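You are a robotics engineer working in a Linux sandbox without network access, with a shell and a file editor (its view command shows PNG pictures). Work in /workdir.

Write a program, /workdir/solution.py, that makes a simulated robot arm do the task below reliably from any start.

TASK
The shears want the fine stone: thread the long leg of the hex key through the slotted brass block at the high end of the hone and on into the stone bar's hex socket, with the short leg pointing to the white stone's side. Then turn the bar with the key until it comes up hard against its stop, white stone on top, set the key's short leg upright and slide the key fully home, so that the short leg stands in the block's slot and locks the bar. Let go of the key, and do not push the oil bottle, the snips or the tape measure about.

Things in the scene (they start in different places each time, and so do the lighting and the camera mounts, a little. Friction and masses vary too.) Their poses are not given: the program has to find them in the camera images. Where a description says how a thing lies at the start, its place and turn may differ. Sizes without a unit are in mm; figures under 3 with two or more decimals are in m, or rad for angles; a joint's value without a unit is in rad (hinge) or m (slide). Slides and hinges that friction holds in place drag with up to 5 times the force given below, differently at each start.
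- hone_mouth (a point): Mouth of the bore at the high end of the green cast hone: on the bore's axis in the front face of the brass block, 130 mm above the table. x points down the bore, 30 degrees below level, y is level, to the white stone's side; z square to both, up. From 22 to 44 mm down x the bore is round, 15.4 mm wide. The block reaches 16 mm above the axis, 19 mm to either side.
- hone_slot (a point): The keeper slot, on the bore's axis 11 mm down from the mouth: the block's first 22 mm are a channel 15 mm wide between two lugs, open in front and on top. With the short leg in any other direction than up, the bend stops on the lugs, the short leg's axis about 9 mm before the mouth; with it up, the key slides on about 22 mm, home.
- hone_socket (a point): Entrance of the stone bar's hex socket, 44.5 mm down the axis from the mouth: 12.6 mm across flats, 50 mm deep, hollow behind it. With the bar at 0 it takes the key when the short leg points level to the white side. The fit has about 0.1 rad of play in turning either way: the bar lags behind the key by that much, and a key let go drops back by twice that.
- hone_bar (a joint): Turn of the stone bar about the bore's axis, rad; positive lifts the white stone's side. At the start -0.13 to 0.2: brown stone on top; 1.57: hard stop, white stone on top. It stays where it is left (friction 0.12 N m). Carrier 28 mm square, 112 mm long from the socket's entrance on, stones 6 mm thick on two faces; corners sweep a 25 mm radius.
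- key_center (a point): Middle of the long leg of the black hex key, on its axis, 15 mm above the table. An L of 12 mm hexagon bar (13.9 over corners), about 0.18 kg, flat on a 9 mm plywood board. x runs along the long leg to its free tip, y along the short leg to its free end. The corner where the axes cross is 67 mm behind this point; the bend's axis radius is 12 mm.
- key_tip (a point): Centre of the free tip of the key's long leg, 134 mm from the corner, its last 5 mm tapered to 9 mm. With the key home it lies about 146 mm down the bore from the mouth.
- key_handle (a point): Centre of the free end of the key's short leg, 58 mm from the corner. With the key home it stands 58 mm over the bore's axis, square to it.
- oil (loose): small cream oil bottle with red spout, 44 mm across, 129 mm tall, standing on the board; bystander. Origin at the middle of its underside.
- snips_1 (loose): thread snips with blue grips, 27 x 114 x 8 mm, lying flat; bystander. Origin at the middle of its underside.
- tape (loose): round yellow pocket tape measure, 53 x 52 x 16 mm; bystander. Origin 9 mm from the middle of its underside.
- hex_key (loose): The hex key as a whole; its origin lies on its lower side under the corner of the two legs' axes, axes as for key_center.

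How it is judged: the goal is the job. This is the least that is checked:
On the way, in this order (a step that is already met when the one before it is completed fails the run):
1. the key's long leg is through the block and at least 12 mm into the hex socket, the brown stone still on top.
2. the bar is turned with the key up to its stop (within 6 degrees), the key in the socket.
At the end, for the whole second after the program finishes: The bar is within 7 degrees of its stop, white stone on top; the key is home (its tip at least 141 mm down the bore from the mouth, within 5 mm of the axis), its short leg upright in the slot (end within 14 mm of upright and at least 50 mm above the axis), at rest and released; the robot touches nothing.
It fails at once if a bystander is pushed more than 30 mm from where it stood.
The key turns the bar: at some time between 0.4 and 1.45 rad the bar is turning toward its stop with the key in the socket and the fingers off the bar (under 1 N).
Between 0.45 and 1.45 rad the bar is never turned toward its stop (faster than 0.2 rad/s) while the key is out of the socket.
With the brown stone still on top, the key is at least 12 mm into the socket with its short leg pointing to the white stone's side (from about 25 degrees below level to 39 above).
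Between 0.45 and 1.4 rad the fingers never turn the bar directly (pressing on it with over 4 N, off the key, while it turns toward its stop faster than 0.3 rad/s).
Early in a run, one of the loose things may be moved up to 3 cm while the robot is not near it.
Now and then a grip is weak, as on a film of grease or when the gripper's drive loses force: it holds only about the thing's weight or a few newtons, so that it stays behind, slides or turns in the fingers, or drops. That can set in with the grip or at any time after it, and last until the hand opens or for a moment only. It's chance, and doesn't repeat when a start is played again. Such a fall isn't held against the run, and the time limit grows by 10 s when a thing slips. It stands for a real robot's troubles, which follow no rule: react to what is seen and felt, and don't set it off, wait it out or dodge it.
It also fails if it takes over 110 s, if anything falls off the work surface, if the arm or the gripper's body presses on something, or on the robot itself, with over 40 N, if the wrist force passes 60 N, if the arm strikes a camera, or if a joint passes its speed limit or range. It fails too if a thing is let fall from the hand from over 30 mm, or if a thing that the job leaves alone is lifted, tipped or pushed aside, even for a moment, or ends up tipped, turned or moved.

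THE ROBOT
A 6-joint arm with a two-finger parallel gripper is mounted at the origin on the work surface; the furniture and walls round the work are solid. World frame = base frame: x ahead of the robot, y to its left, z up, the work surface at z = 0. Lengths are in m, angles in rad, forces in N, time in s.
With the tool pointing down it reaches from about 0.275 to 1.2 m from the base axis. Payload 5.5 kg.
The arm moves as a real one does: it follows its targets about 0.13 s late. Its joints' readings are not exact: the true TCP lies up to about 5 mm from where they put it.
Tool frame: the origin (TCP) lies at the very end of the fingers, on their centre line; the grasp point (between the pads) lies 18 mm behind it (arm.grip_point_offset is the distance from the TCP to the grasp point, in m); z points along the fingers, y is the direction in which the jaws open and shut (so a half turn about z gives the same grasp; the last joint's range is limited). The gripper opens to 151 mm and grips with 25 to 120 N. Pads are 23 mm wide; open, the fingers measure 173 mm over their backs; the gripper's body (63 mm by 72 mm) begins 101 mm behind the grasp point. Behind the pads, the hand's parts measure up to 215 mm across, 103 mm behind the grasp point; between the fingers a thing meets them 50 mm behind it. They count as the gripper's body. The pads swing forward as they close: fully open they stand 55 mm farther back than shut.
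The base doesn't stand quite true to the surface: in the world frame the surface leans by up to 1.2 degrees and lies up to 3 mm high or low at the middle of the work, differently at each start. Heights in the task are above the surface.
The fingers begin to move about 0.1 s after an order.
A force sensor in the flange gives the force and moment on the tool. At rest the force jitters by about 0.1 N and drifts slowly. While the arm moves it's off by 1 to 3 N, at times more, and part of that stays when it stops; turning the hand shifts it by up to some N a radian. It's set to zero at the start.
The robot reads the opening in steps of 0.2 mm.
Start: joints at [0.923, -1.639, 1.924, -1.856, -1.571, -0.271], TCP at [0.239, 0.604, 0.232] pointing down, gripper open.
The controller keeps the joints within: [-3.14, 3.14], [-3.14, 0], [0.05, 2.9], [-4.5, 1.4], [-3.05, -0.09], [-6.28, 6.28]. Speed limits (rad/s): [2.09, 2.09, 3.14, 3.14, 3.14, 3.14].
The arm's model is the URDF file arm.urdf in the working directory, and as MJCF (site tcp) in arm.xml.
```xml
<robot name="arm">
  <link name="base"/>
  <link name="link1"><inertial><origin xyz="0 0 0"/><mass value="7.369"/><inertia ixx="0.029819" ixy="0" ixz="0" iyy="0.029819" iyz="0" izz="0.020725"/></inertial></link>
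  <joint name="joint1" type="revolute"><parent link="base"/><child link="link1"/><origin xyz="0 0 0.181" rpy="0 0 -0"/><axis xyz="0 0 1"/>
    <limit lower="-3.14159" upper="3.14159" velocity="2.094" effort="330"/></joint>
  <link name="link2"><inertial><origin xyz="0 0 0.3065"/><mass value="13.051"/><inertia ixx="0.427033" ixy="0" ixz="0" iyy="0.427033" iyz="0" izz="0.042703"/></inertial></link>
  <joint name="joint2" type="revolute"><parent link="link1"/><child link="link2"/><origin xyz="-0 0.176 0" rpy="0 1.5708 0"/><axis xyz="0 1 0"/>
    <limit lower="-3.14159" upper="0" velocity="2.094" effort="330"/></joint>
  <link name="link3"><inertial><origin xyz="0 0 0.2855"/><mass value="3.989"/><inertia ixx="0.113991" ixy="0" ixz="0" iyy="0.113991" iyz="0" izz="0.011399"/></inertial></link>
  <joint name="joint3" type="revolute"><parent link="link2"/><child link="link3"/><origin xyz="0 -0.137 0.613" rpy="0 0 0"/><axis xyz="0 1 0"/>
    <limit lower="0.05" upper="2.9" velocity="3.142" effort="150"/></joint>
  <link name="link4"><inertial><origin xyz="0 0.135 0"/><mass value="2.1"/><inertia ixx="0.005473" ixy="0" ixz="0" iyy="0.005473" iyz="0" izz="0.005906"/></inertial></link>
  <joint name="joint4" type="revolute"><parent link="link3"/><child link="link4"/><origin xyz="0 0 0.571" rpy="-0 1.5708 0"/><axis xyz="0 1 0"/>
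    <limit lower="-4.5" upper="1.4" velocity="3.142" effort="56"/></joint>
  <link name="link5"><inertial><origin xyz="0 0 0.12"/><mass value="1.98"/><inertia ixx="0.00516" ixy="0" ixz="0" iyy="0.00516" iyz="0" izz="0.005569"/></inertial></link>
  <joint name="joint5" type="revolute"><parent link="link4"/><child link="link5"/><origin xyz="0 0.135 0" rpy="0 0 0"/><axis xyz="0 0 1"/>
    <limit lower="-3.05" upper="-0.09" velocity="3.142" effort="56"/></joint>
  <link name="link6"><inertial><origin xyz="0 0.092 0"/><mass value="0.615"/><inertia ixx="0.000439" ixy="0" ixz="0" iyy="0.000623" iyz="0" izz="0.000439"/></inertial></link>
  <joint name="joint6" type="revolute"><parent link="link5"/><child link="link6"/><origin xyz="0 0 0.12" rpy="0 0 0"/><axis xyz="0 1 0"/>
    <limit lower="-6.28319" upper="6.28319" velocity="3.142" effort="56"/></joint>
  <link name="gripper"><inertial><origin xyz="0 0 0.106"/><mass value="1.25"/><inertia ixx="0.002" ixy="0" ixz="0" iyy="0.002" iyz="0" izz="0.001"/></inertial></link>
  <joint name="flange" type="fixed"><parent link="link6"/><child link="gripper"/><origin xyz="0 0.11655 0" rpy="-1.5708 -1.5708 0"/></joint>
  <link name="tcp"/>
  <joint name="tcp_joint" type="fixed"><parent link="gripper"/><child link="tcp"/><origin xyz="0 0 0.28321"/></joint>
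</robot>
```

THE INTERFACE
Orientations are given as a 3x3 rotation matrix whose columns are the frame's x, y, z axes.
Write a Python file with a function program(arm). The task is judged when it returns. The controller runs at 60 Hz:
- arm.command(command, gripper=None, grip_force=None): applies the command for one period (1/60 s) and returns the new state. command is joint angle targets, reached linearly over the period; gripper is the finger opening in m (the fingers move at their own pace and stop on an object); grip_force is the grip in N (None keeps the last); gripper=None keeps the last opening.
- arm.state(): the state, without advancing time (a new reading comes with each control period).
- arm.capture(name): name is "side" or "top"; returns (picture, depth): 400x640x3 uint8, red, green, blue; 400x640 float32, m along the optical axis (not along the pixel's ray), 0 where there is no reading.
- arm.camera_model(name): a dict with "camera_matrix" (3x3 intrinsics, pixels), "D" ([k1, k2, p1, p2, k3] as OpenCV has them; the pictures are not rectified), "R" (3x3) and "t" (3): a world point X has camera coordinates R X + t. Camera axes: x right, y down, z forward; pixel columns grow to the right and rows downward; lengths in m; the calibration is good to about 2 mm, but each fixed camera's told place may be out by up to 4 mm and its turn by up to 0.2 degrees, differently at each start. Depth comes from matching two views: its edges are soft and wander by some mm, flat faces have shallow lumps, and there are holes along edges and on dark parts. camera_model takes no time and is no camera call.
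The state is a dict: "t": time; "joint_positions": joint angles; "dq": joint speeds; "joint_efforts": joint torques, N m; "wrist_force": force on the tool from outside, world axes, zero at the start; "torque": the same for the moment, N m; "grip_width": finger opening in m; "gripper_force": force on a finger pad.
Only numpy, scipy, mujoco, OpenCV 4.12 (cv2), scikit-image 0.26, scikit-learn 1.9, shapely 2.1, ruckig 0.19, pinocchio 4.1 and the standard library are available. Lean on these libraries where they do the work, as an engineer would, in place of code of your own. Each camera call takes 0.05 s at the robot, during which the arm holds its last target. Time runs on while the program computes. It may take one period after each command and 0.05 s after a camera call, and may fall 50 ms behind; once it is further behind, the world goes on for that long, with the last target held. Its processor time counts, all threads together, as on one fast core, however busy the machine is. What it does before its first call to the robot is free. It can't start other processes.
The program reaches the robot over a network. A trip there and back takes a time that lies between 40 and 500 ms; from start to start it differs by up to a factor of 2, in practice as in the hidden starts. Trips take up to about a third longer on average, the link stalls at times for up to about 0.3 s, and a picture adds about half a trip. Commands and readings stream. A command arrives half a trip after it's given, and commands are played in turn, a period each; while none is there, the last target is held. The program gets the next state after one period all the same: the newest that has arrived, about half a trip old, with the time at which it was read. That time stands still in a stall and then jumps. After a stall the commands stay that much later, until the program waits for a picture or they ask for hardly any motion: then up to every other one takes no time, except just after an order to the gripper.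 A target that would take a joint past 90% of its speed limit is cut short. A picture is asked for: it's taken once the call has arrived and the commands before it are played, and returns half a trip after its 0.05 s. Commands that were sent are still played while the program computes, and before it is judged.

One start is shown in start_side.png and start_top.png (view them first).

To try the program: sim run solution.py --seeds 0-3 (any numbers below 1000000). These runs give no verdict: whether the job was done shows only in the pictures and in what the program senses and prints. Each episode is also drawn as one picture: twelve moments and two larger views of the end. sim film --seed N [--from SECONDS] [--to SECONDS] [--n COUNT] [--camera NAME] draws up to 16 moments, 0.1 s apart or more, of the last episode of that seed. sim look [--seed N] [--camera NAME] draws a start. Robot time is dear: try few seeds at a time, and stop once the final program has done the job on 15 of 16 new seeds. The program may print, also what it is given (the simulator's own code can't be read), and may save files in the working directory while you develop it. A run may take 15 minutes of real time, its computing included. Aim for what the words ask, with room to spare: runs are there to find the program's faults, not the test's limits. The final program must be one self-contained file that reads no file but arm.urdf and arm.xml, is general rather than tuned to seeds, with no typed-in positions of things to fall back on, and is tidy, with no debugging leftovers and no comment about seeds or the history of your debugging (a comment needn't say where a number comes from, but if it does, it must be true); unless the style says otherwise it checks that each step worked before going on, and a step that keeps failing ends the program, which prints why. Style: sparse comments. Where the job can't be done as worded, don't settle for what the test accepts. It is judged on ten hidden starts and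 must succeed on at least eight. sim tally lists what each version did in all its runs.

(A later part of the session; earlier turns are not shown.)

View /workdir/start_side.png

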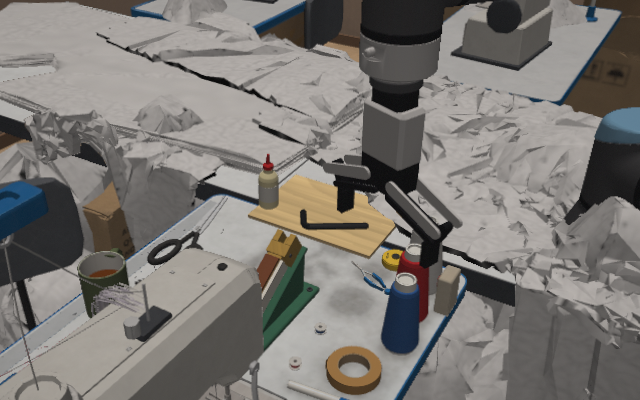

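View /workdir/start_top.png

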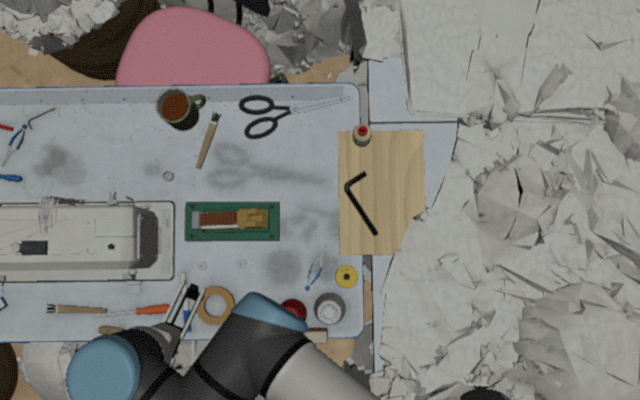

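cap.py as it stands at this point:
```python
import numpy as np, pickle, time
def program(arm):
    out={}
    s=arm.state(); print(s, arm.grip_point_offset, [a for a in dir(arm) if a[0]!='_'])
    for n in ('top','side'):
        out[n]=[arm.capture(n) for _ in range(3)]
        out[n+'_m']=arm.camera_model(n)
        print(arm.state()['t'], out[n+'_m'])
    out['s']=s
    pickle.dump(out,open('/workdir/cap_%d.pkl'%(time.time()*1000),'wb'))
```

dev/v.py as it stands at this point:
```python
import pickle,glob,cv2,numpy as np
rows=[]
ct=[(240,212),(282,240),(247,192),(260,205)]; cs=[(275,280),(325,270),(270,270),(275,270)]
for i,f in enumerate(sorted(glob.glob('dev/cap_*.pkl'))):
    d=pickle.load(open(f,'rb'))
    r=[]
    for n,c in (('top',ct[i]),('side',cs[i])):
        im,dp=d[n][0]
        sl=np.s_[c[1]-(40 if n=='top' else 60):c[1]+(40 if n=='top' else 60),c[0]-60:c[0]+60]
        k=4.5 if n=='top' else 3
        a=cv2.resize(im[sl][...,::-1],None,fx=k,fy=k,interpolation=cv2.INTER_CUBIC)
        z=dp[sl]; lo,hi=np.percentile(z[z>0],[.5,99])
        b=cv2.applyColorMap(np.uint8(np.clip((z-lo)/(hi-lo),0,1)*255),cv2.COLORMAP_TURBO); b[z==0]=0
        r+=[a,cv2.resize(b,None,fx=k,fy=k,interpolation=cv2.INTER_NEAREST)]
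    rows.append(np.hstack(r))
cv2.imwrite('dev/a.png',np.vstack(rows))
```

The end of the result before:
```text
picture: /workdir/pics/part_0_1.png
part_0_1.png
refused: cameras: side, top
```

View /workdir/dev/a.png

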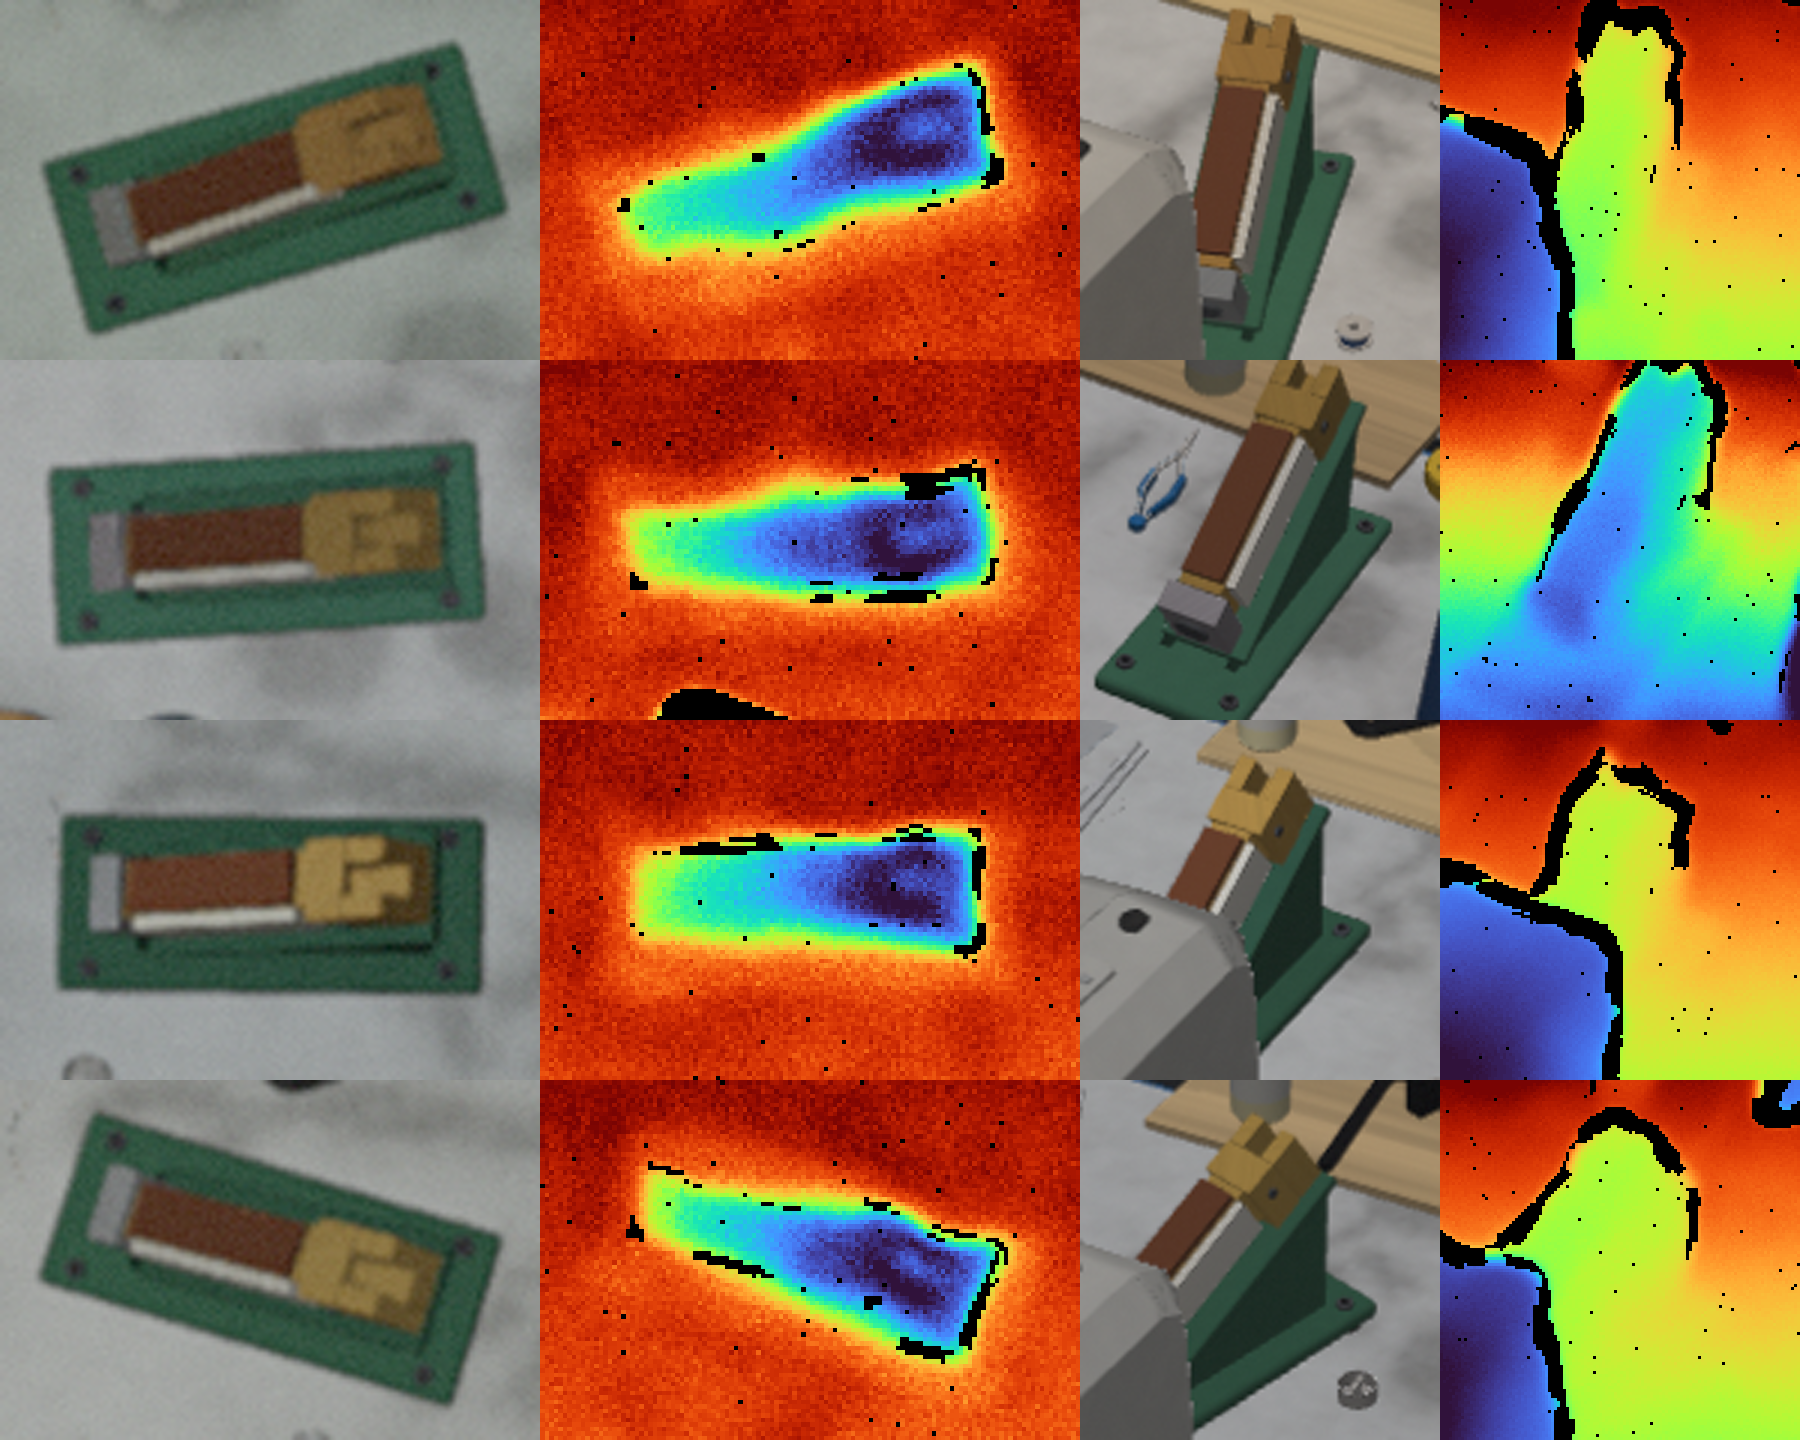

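```bash
cd /workdir; cat > cap.py <<'E'
import numpy as np, pickle, time
def program(arm):
    out={}
    for n in ('top','side'):
        out[n]=[arm.capture(n) for _ in range(2)]
        out[n+'_m']=arm.camera_model(n)
    print(arm.state()['t'])
    pickle.dump(out,open('/workdir/dev/cap_%d.pkl'%(time.time()*1000),'wb'))
E
sim run cap.py --seeds 4-15 | grep -v -e peaks -e printed | tr '\n' ' '
cat > dev/v.py <<'E'
import pickle,glob,cv2,numpy as np
def cloud(dp,m):
    v,u=np.mgrid[:400,:640]
    xy=cv2.undistortPoints(np.stack([u,v],-1).reshape(-1,1,2).astype(float),m['camera_matrix'],m['D']).reshape(400,640,2)
    return (np.dstack([xy,np.ones((400,640))])*dp[...,None]-m['t'])@m['R']
T=[]
for i,f in enumerate(sorted(glob.glob('dev/cap_*.pkl'))):
    d=pickle.load(open(f,'rb'))
    T.append(cv2.resize(d['top'][0][0][80:340,160:460,::-1],None,fx=1.5,fy=1.5))
    o=[]
    for n in('top','side'):
        P=cloud(d[n][0][1],d[n+'_m']); 
        s=(d[n][0][1]>0)&(P[...,0]>.27)&(P[...,0]<.72)&(P[...,1]>.3)&(P[...,1]<.9)&(abs(P[...,2])<.025)
        p=P[s]; A=np.c_[p[:,:2]-[.5,.45],np.ones(len(p))]; k=np.ones(len(p),bool)
        for t in (.01,.006,.004,.004,.004):
            c=np.linalg.lstsq(A[k],p[k,2],rcond=None)[0]; k=abs(A@c-p[:,2])<t
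        o+=[np.degrees(c[:2]).round(2),round(c[2]*1e3,1),round((A@c-p[:,2])[k].std()*1e3,1)]
        if i==0 and n=='top':
            z=P[...,2]; b=cv2.applyColorMap(np.uint8(np.clip((z+.05)/.35,0,1)*255),cv2.COLORMAP_TURBO); b[d[n][0][1]==0]=0
            for v in range(20,400,30):
                for u in range(20,640,40):
                    pass
            b=cv2.resize(b,None,fx=2.5,fy=2.5)
            for v in range(20,400,20):
                for u in range(20,640,24):
                    if d[n][0][1][v,u]>0: cv2.putText(b,'%d'%(z[v,u]*1e3),(int(u*2.5)-10,int(v*2.5)),0,.45,(255,255,255),1)
            cv2.imwrite('dev/b.png',b)
            for uv in [(262,200),(380,180),(340,115),(425,240),(170,230),(292,302)]: print(uv,P[uv[1],uv[0]].round(3))
    print(*o)
cv2.imwrite('dev/a.png',np.vstack([np.hstack(T[i:i+4]) for i in range(0,16,4)]))
E
python3 dev/v.py
```

View /workdir/dev/a.png

View /workdir/dev/b.png

```text
seed 4: ran (2.7 s)     1.275 seed 5: ran (2.36 s)     1.0 seed 6: ran (2.24 s)     0.8833 seed 7: ran (2.73 s)     1.275 seed 8: ran (2.75 s)     1.3583 seed 9: ran (2.33 s)     0.9583 seed 10: ran (2.3 s)     0.9083 seed 11: ran (2.41 s)     1.0 seed 12: ran (2.63 s)     1.2583 seed 13: ran (2.24 s)     0.8917 seed 14: ran (2.35 s)     0.9667 seed 15: ran (2.83 s)     1.425 12 run (262, 200) [0.483 0.473 0.119]
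(380, 180) [0.529 0.216 0.015]
(340, 115) [ 0.683  0.303 -0.003]
(425, 240) [0.391 0.119 0.023]
(170, 230) [0.425 0.696 0.002]
(292, 302) [0.272 0.412 0.146]
[-1.06 -0.1 ] 2.0 2.2 [-1.24  0.24] -2.2 2.1
[1.   0.06] 1.3 2.2 [0.8  0.03] -0.3 2.1
[0.17 0.95] 5.8 2.2 [0.55 1.06] -5.7 2.1
[-0.11  0.4 ] 4.2 2.2 [-0.15  0.98] -4.2 2.0
[-0.94  0.12] -2.8 2.2 [-0.42  0.34] 8.0 2.1
[0.09 0.85] -3.0 2.2 [-0.15  1.39] 0.0 2.1
[0.5  1.01] 7.3 2.2 [-0.2   0.87] 3.1 2.1
[-0.82 -0.19] -3.4 2.2 [-0.75 -0.75] -1.8 2.1
[-0.54 -0.49] -1.5 2.2 [-0.61 -0.49] -5.3 2.1
[-0.59  0.63] 6.3 2.2 [-1.58  0.24] 2.3 2.0
[-0.27 -0.22] 0.2 2.2 [0.18 0.32] -1.1 2.1
[ 0.3  -0.47] -5.6 2.2 [0.39 0.26] 3.2 2.1
[-0.38  0.39] 0.2 2.2 [-1.19  0.41] 3.0 2.1
[ 0.68 -0.51] 4.2 2.2 [ 0.51 -0.35] -2.3 2.1
[ 0.41 -0.64] 6.5 2.2 [ 0.19 -0.5 ] -3.7 2.1
[0.1  0.96] 0.4 2.2 [-0.18  0.93] -7.7 2.1
```

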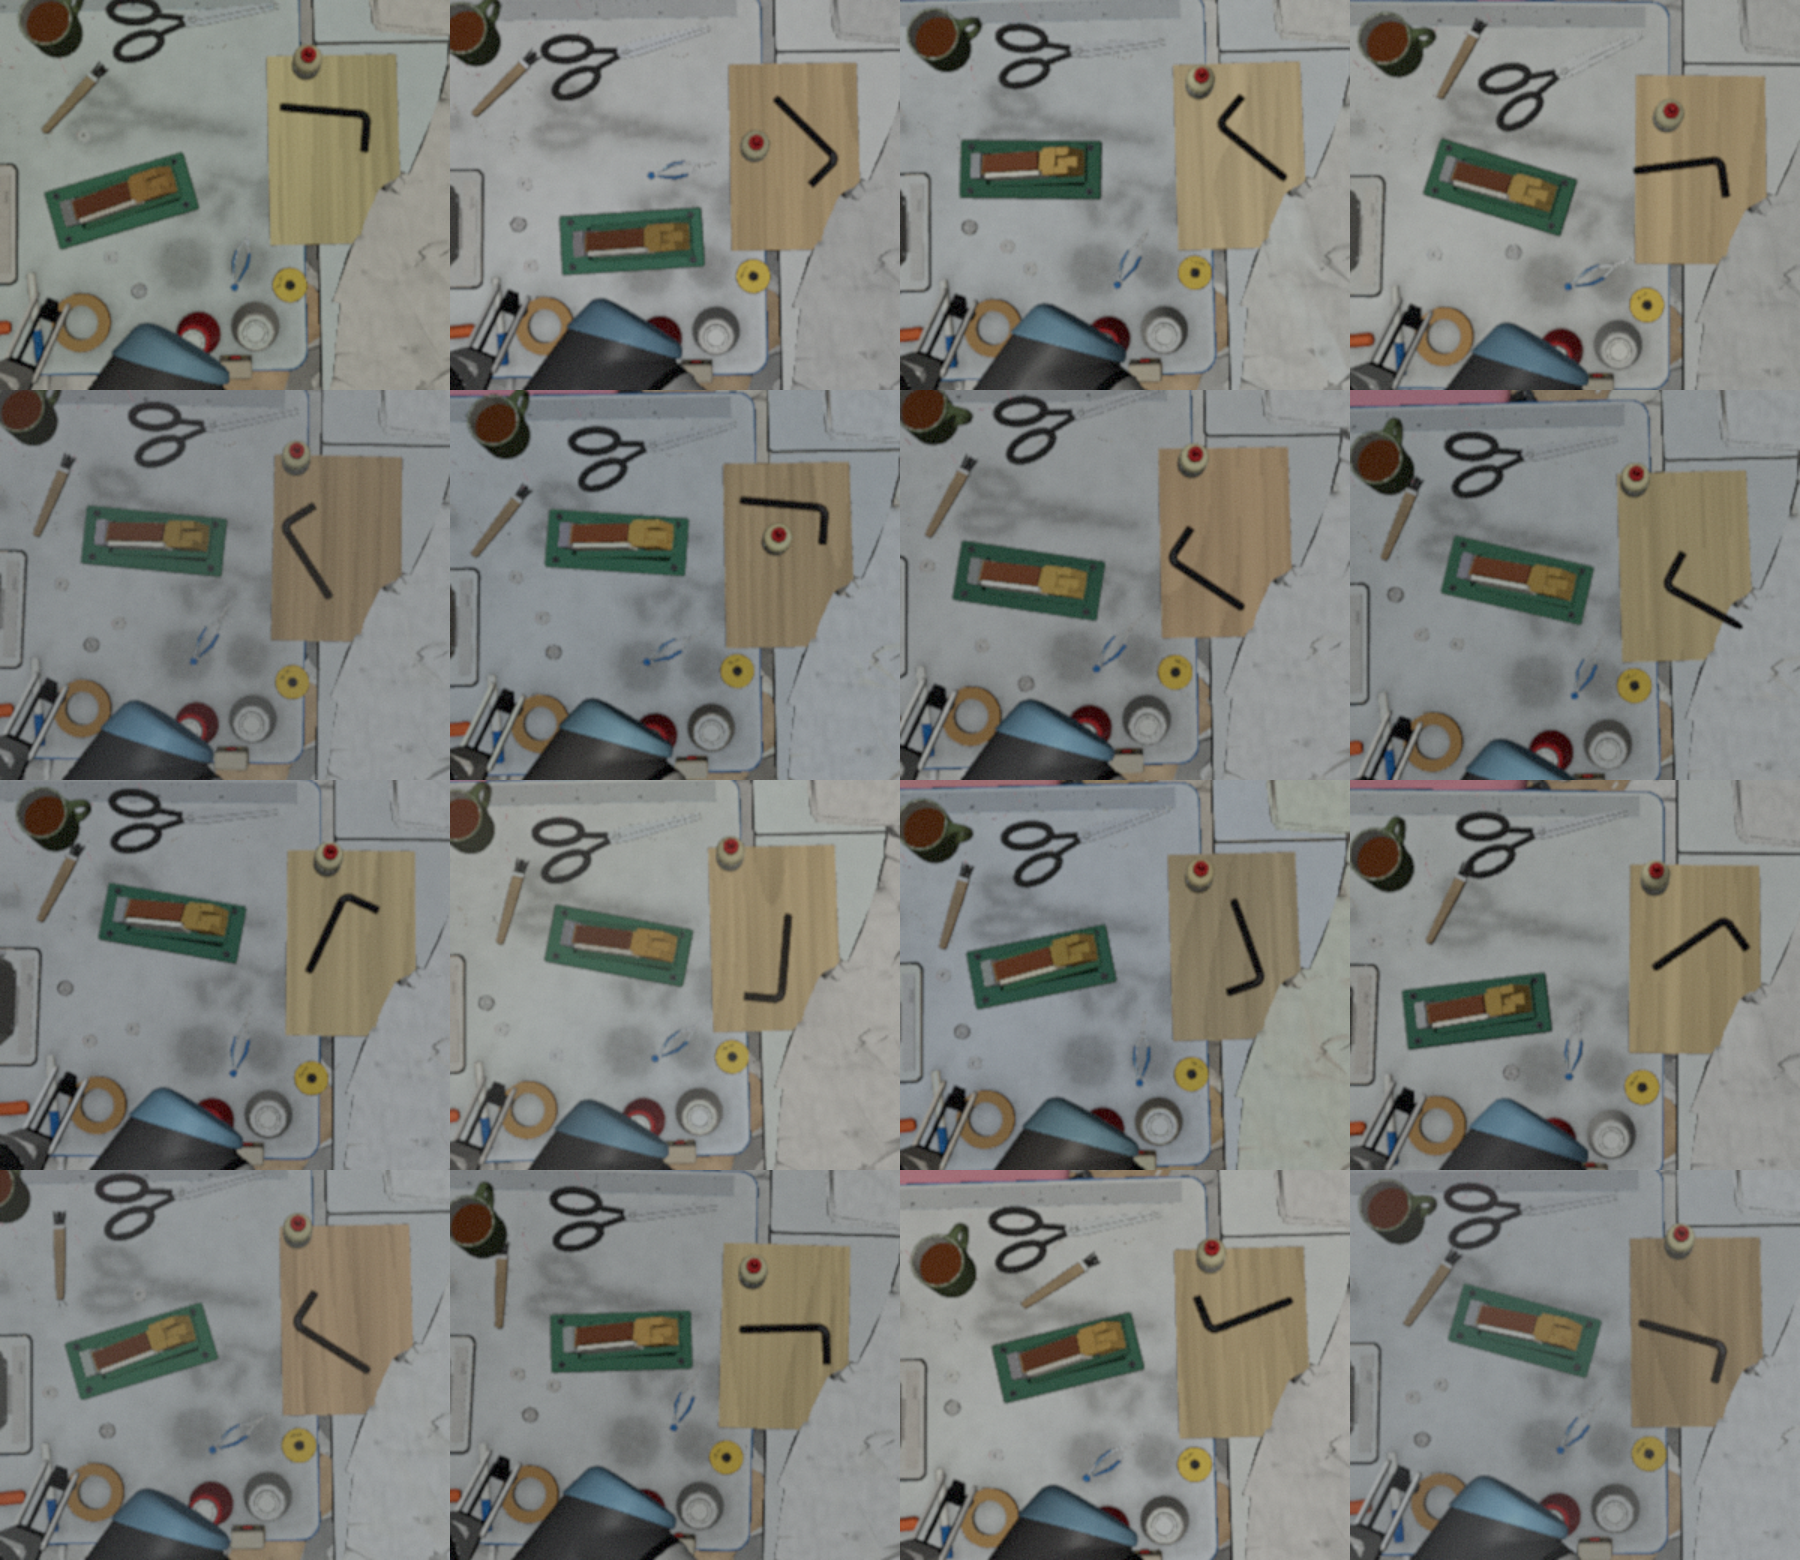

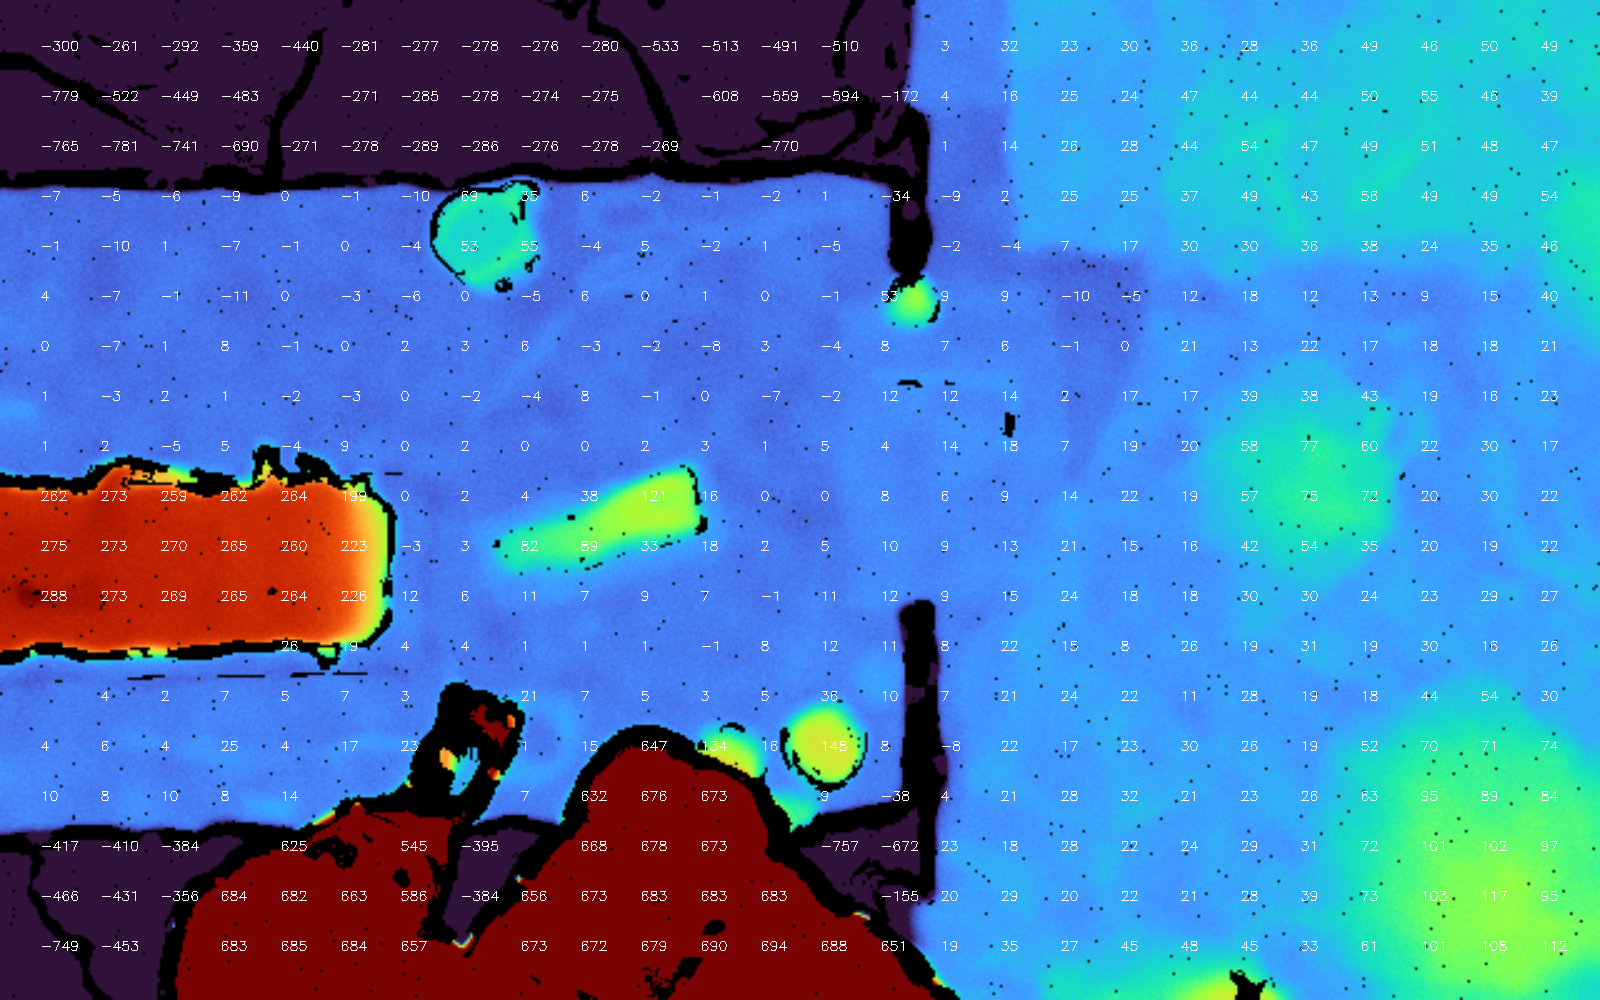

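```bash
cd /workdir; cat > dev/vis.py <<'E'
import numpy as np, cv2
from scipy.spatial.transform import Rotation
MM=1e-3
def rot(axis, a): return Rotation.from_rotvec(np.eye(3)['xyz'.index(axis)]*a).as_matrix()
def frame(R=np.eye(3), p=(0,0,0)):
    T=np.eye(4); T[:3,:3]=R; T[:3,3]=p; return T
def apply(T,P): return np.asarray(P)@T[:3,:3].T+T[:3,3]
class Camera:
    def __init__(s,m):
        s.K,s.D,s.R,s.t=(np.array(m[k],float) for k in('camera_matrix','D','R','t'))
        v,u=np.mgrid[:400,:640]
        xy=cv2.undistortPoints(np.dstack([u,v]).reshape(-1,1,2).astype(float),s.K,s.D)
        s.rays=np.dstack([xy.reshape(400,640,2),np.ones((400,640))])@s.R
    @property
    def eye(s): return -s.R.T@s.t
    def project(s,P):
        c=np.asarray(P)@s.R.T+s.t
        xy=c[...,:2]/c[...,2:]
        xy=xy*(1+s.D[0]*(xy**2).sum(-1,keepdims=True))
        return xy*np.diag(s.K)[:2]+s.K[:2,2]
    def cloud(s,d): return s.eye+s.rays*d[...,None]
FACES=np.array([[0,1,3,2],[4,6,7,5],[0,4,5,1],[2,3,7,6],[0,2,6,4],[1,5,7,3]])
def box(x,y,z): return np.array([[a,b,c] for a in x for b in y for c in z])*MM
DIM=dict(px0=-28,px1=188,pw=44,ph=8,rw=25,rz=-28,rx0=-4,rx1=180,sw=12,sx0=47,sx1=153,ex0=160,ex1=178,ew=19,ez=14,fz=-7.7,bz=-28)
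BORE=frame(rot('y',np.pi/6),(0,0,.13))
def parts(bar,d):
    plate=box((d['px0'],d['px1']),(-d['pw'],d['pw']),(0,d['ph']))
    ramp=apply(BORE,box((d['rx0'],d['rx1']),(-d['rw'],d['rw']),(-40,d['rz']))); ramp[::2]=ramp[1::2]*[1,1,0]+[0,0,d['ph']*MM]
    B=BORE@frame(rot('x',bar))
    sw=(-d['sw'],d['sw']); sx=(d['sx0'],d['sx1'])
    front=[apply(BORE,box((0,22),y,z)) for y,z in(((-19,19),(d['bz'],d['fz'])),((-19,-7.5),(d['fz'],16)),((7.5,19),(d['fz'],16)))]
    back=[apply(BORE,box((22,44),(-19,19),(d['bz'],16)))]
    b=[apply(B,box((44.5,156.5),(-14,14),(-14,14))),apply(B,box(sx,(14,20),sw)),apply(B,box(sx,sw,(14,20)))]
    end=[apply(BORE,box((d['ex0'],d['ex1']),(-d['ew'],d['ew']),(d['rz'],d['ez'])))]
    return np.array([plate,ramp]+front+back+b+end)
ORDER={'top':[0,1,9,6,7,8,5,2,3,4],'side':[0,1,2,3,4,5,6,7,8,9]}
S=4
def draw(cam,V,order,org,size,colours):
    img=np.zeros((size[1]*S,size[0]*S),np.uint8)
    uv=np.int32(np.round(((cam.project(V)-org+.5)*S-.5)*16))
    Q=V[:,FACES]; n=np.cross(Q[:,:,1]-Q[:,:,0],Q[:,:,3]-Q[:,:,0])
    vis=((cam.eye-Q[:,:,0])*n).sum(-1)>0
    for i in order:
        for f in np.flatnonzero(vis[i]): cv2.fillConvexPoly(img,uv[i,FACES[f]],int(1+6*i+f),8,4)
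    return img
def soften(img,size,blur): return cv2.GaussianBlur(cv2.resize(img,size,interpolation=cv2.INTER_AREA),(0,0),blur)
def fit(cam,image,model,p,steps,order,blur,iters=8,keep=None,prior=None):
    p=np.array(p,float); steps=np.array(steps,float); p0=p.copy()
    uv=cam.project(model(p)).reshape(-1,2)
    org=np.maximum(uv.min(0).astype(int)-8,0); hi=np.minimum(uv.max(0).astype(int)+9,[640,400]); size=tuple(int(v) for v in hi-org)
    sl=np.s_[org[1]:hi[1],org[0]:hi[0]]
    I=image[sl].astype(np.float32); ok=np.ones(I.shape[:2],bool) if keep is None else keep[sl]
    w=ok.astype(np.float32)
    for it in range(iters):
        L=draw(cam,model(p),order,org,size,None)
        ids=np.flatnonzero(np.bincount(L.ravel())>3*S*S)[1:]
        A=np.dstack([soften(np.uint8(L==i)*255,size,blur) for i in ids]).astype(np.float32)/255
        a=soften(np.uint8(L>0)*255,size,blur)/np.float32(255)
        out=cv2.erode(np.uint8(a<.02),np.ones((3,3)))*ok.astype(np.float32)
        bg=cv2.GaussianBlur(I*out[...,None],(0,0),1.5)/(cv2.GaussianBlur(out,(0,0),1.5)[...,None]+1e-9)
        Y=I-bg*(1-a[...,None]); Aw=(A*w[...,None]).reshape(-1,len(ids)); A2=A.reshape(-1,len(ids))
        C=np.linalg.solve(Aw.T@A2+1e-3*np.eye(len(ids)),Aw.T@Y.reshape(-1,3))
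        lut=np.zeros((256,1,4),np.uint8); lut[1:,0]=[*np.clip(C.mean(0),0,255),255]; lut[ids,0,:3]=np.clip(C+.5,0,255)
        def render(q):
            L=draw(cam,model(q),order,org,size,None)
            r=cv2.GaussianBlur(cv2.resize(cv2.LUT(cv2.merge([L]*4),lut),size,interpolation=cv2.INTER_AREA).astype(np.float32),(0,0),blur)
            return r[...,:3]+bg*(1-r[...,3:]/255)
        M=render(p); r=I-M
        w=ok*(a>.02)/(1+(r**2).sum(-1)/25**2)
        J=np.stack([(render(p+d)-render(p-d)).ravel()/2 for d in np.diag(steps)],1)
        Jw=J*np.repeat(w.ravel(),3)[:,None]
        H=Jw.T@J
        dp=np.linalg.solve(H+.003*np.diag(np.diag(H))+10*np.eye(len(p)),Jw.T@r.ravel())
        p+=np.clip(dp*1.3,-3,3)*steps
    return p,np.sqrt((w*(r**2).sum(-1)).sum()/w.sum()/3),I,M
def table(cam,d,c):
    P=cam.cloud(d)[::2,::2][d[::2,::2]>0]
    p=P[(abs(P[:,0]-c[0])<.25)&(abs(P[:,1]-c[1]-.1)<.32)&(abs(P[:,2])<.025)]
    A=np.c_[p[:,:2],np.ones(len(p))]; k=np.ones(len(p),bool)
    for t in (.012,.009,.007,.007,.007):
        c=np.linalg.lstsq(A[k],p[k,2],rcond=None)[0]; k=abs(A@c-p[:,2])<t
    return frame(rot('y',-c[0])@rot('x',c[1]),(0,0,c[2]))
def on_plane(cam,T,h):
    n=T[:3,2]; return apply(np.linalg.inv(T),cam.cloud((h+n@(T[:3,3]-cam.eye))/(cam.rays@n)))
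def rough(cam,im,d):
    hsv=cv2.cvtColor(cv2.GaussianBlur(im,(0,0),.8),cv2.COLOR_RGB2HSV)
    g=cv2.inRange(hsv,(55,70,25),(90,255,255))
    n,lab,st,_=cv2.connectedComponentsWithStats(g)
    m=lab==1+st[1:,4].argmax()
    T=table(cam,d,np.median(cam.cloud(d)[m&(d>0)],0))
    pts=on_plane(cam,T,.008)[m][:,:2]
    c,(a,b),ang=cv2.minAreaRect(np.float32(pts)*1000); yaw=np.radians(ang)+(np.pi/2 if b>a else 0); c=np.array(c)*MM
    P=apply(np.linalg.inv(T),cam.cloud(d)[d>0]); u=np.array([np.cos(yaw),np.sin(yaw)])
    hi=P[(P[:,2]>.11)&(P[:,2]<.16)&(np.linalg.norm(P[:,:2]-c,axis=1)<.1)]
    if (hi[:,:2].mean(0)-c)@u>0: yaw+=np.pi; u=-u
    return T,c,yaw,(max(a,b),min(a,b))
E
cat > dev/f.py <<'E'
import sys; sys.path.insert(0,'dev')
from vis import *
import pickle,glob,time
cv2.setNumThreads(1)
rows=[];res=[]
names=['px0','px1','pw','rw','rx0','sw','sx0','sx1','ex0','ex1','ew','bz']
for i,f in enumerate(sorted(glob.glob('dev/cap_*.pkl'))):
    d=pickle.load(open(f,'rb')); cam=Camera(d['top_m']); side=Camera(d['side_m'])
    im=np.uint8(np.mean([a[0] for a in d['top']],0)); ims=np.mean([a[0] for a in d['side']],0)
    T,c,yaw,sz=rough(cam,im,d['top'][0][1])
    o=c-np.array([np.cos(yaw),np.sin(yaw)])*.08
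    H=lambda p:T@frame(rot('z',p[2]),(p[0],p[1],0))
    t=time.time()
    model=lambda p: apply(H(p),parts(p[3],{**DIM,**dict(zip(names,p[4:]))}))
    p,e,I,M=fit(cam,im,model,[*o,yaw,0]+[DIM[n] for n in names],[1e-3,1e-3,.01,.05]+[1]*len(names),ORDER['top'],.8,12)
    n2=['rw','rz','rx0','sw','sx0','sx1','ph','fz']
    D={**DIM,**dict(zip(names,p[4:]))}
    m2=lambda q: apply(H(p),parts(q[2],{**D,**dict(zip(n2,q[3:]))}))+q[:2]@side.R[:2]
    P=side.cloud(d['side'][0][1]); keep=~cv2.dilate(np.uint8((P[...,2]>.17)&(d['side'][0][1]>0)),np.ones((9,9))).astype(bool)
    q,e2,I2,M2=fit(side,ims,m2,[0,0,p[3]]+[D[n] for n in n2],[1e-3,1e-3,.05]+[1]*len(n2),ORDER['side'],.6,14,keep)
    print(i,np.round(sz),p[:4].round(3),p[4:].round(1),round(e,1),'|',(q[:2]*1e3).round(1),q[2].round(3),q[3:].round(1),round(e2,1))
    res.append(np.r_[p[4:],q[3:]])
    if i<4: rows.append(np.hstack([cv2.resize(x[...,::-1],s,interpolation=cv2.INTER_CUBIC) for x,s in((I,(500,330)),(M,(500,330)),(I2,(330,330)),(M2,(330,330)))]))
print(dict(zip(names+[n+'_s' for n in n2],np.median(res,0).round(1))))
cv2.imwrite('dev/a.png',np.clip(np.vstack(rows)*1.4,0,255))
E
python3 dev/f.py
```

View /workdir/dev/a.png

```text
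0 [215.  87.] [0.48  0.458 1.838 0.028] [-30.8 187.5  45.1  25.9  -4.9  13.   46.3 150.5 161.  178.   18.8 -25.3] 4.2 | [ 1.3 -5.9] -0.012 [ 24.4 -43.3  13.1  13.6  54.7 152.9   8.6 -10.6] 6.3
1 [214.  87.] [0.41  0.375 1.62  0.07 ] [-31.3 187.4  45.4  28.   -6.9  13.7  45.9 149.6 160.6 177.7  18.5 -26.3] 4.7 | [-1.5 -1. ] 0.006 [ 24.  -40.8   8.7  12.9  53.4 152.8   7.8 -12.7] 5.5
2 [214.  86.] [0.522 0.453 1.53  0.074] [-30.9 187.   45.   25.7   4.6  13.3  45.8 150.5 160.9 178.9  18.7 -25.7] 4.9 | [-4.6  8. ] 0.068 [ 24.7 -36.    7.4  10.9  48.3 149.8  11.8  -4.7] 6.1
3 [215.  87.] [0.486 0.436 1.277 0.04 ] [-30.8 187.8  45.2  28.7  -7.3  13.1  45.8 150.3 160.5 178.9  19.  -26. ] 4.3 | [2.6 6.3] 0.215 [ 23.8 -34.3   7.1  13.6  51.5 150.3  10.6  13.3] 5.5
4 [215.  85.] [0.534 0.411 1.498 0.03 ] [-31.2 188.3  45.5  26.1   2.8  14.1  46.  151.  163.3 178.8  19.  -26.3] 4.0 | [-0.2 -4.8] -0.048 [ 16.4 -45.6   2.7  14.8  50.8 145.5   4.  -25. ] 5.2
5 [217.  88.] [0.552 0.395 1.484 0.034] [-30.8 188.3  45.3  26.    5.8  13.2  45.9 150.  162.8 178.9  18.8 -26.7] 4.4 | [ 0.7 -1.6] 0.04 [ 20.3 -39.7   6.3  13.2  51.1 171.9   7.9 -24.7] 5.5
6 [215.  86.] [0.466 0.426 1.409 0.107] [-31.3 186.3  45.1  21.5  -7.4  13.5  45.7 148.8 160.  177.2  18.9 -26.6] 4.0 | [-2.2  2.8] 0.05 [ 22.4 -38.3   9.5  13.5  53.8 152.    7.4  -3.5] 5.6
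7 [217.  88.] [0.497 0.389 1.315 0.152] [-31.4 187.7  45.2  26.7 -10.2  13.   46.  150.5 161.4 178.7  19.3 -26.2] 4.0 | [-0.9 -5.8] -0.075 [ 14.6 -45.4   2.7  13.8  50.5 155.2   3.8 -25.2] 5.1
8 [217.  88.] [0.554 0.407 1.405 0.153] [-30.8 187.9  45.   25.8   3.4  13.3  47.4 150.  161.5 178.7  19.1 -26.2] 4.3 | [1.3 6.3] 0.45 [ 22.6 -34.1   6.2  12.3  50.1 158.9  11.8   0.4] 5.6
9 [212.  84.] [ 0.513  0.373  1.358 -0.011] [-31.2 187.1  45.   26.9  -5.7  13.1  46.2 149.  164.3 177.2  18.7 -26.1] 3.9 | [-2.6  6.2] -0.012 [ 24.2 -33.9   6.5  11.4  49.4 150.2  11.3  -1.5] 4.8
10 [216.  88.] [ 0.522  0.425  1.743 -0.115] [-32.1 186.9  44.9  26.1  -0.7  13.4  45.6 150.1 159.5 177.8  18.9 -27.1] 4.6 | [-0.2 -1.7] -0.171 [ 24.3 -40.5   8.6  13.4  51.2 135.9  10.3 -10.4] 4.7
11 [216.  87.] [ 0.456  0.457  1.707 -0.053] [-31.3 187.4  45.2  25.8   2.7  13.2  45.5 150.2 160.6 178.8  19.1 -26.2] 4.8 | [-4.8 -2.4] 0.204 [ 34.5 -16.7  27.1  17.3  50.4 151.4   6.3 -16.9] 9.5
12 [215.  87.] [ 0.52   0.446  1.845 -0.125] [-32.4 187.2  45.1  26.2   1.8  13.2  45.6 150.2 159.9 178.2  18.8 -26.8] 4.0 | [ 2.4 -2.5] -0.288 [ 18.4 -30.3  -4.6  12.   45.9 130.6   9.2 -14.9] 8.9
13 [214.  87.] [0.522 0.384 1.626 0.099] [-3.070e+01  1.875e+02  4.530e+01  2.540e+01  1.000e-01  1.440e+01
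  4.760e+01  1.495e+02  1.605e+02  1.780e+02  1.920e+01 -2.590e+01] 4.8 | [-3.2  1.7] -0.083 [ 24.9 -36.7   9.7  14.1  51.5 148.   11.8  -9.7] 5.9
14 [214.  86.] [0.531 0.399 1.789 0.005] [-31.1 186.6  44.9  25.7  -7.1  12.9  46.1 148.7 159.8 177.   18.4 -26.5] 4.7 | [-1.   0.4] 0.013 [ 22.6 -40.5  11.7  13.1  55.7 153.4   4.7  -6.7] 5.5
15 [213.  85.] [0.518 0.393 1.297 0.011] [-30.7 187.7  45.4  26.1   3.   13.2  45.  149.3 165.  178.2  19.  -26.2] 3.5 | [0.3 4.6] 0.039 [ 24.2 -33.9   7.5  10.8  48.7 151.   11.7  -0.5] 5.3
{'px0': np.float64(-31.1), 'px1': np.float64(187.4), 'pw': np.float64(45.2), 'rw': np.float64(26.0), 'rx0': np.float64(-0.3), 'sw': np.float64(13.2), 'sx0': np.float64(45.9), 'sx1': np.float64(150.1), 'ex0': np.float64(160.8), 'ex1': np.float64(178.2), 'ew': np.float64(18.9), 'bz': np.float64(-26.2), 'rw_s': np.float64(23.9), 'rz_s': np.float64(-37.5), 'rx0_s': np.float64(7.4), 'sw_s': np.float64(13.3), 'sx0_s': np.float64(51.0), 'sx1_s': np.float64(151.2), 'ph_s': np.float64(8.9), 'fz_s': np.float64(-10.1)}
[ WARN:0@21.025] global loadsave.cpp:1063 imwrite_ Unsupported depth image for selected encoder is fallbacked to CV_8U.
```

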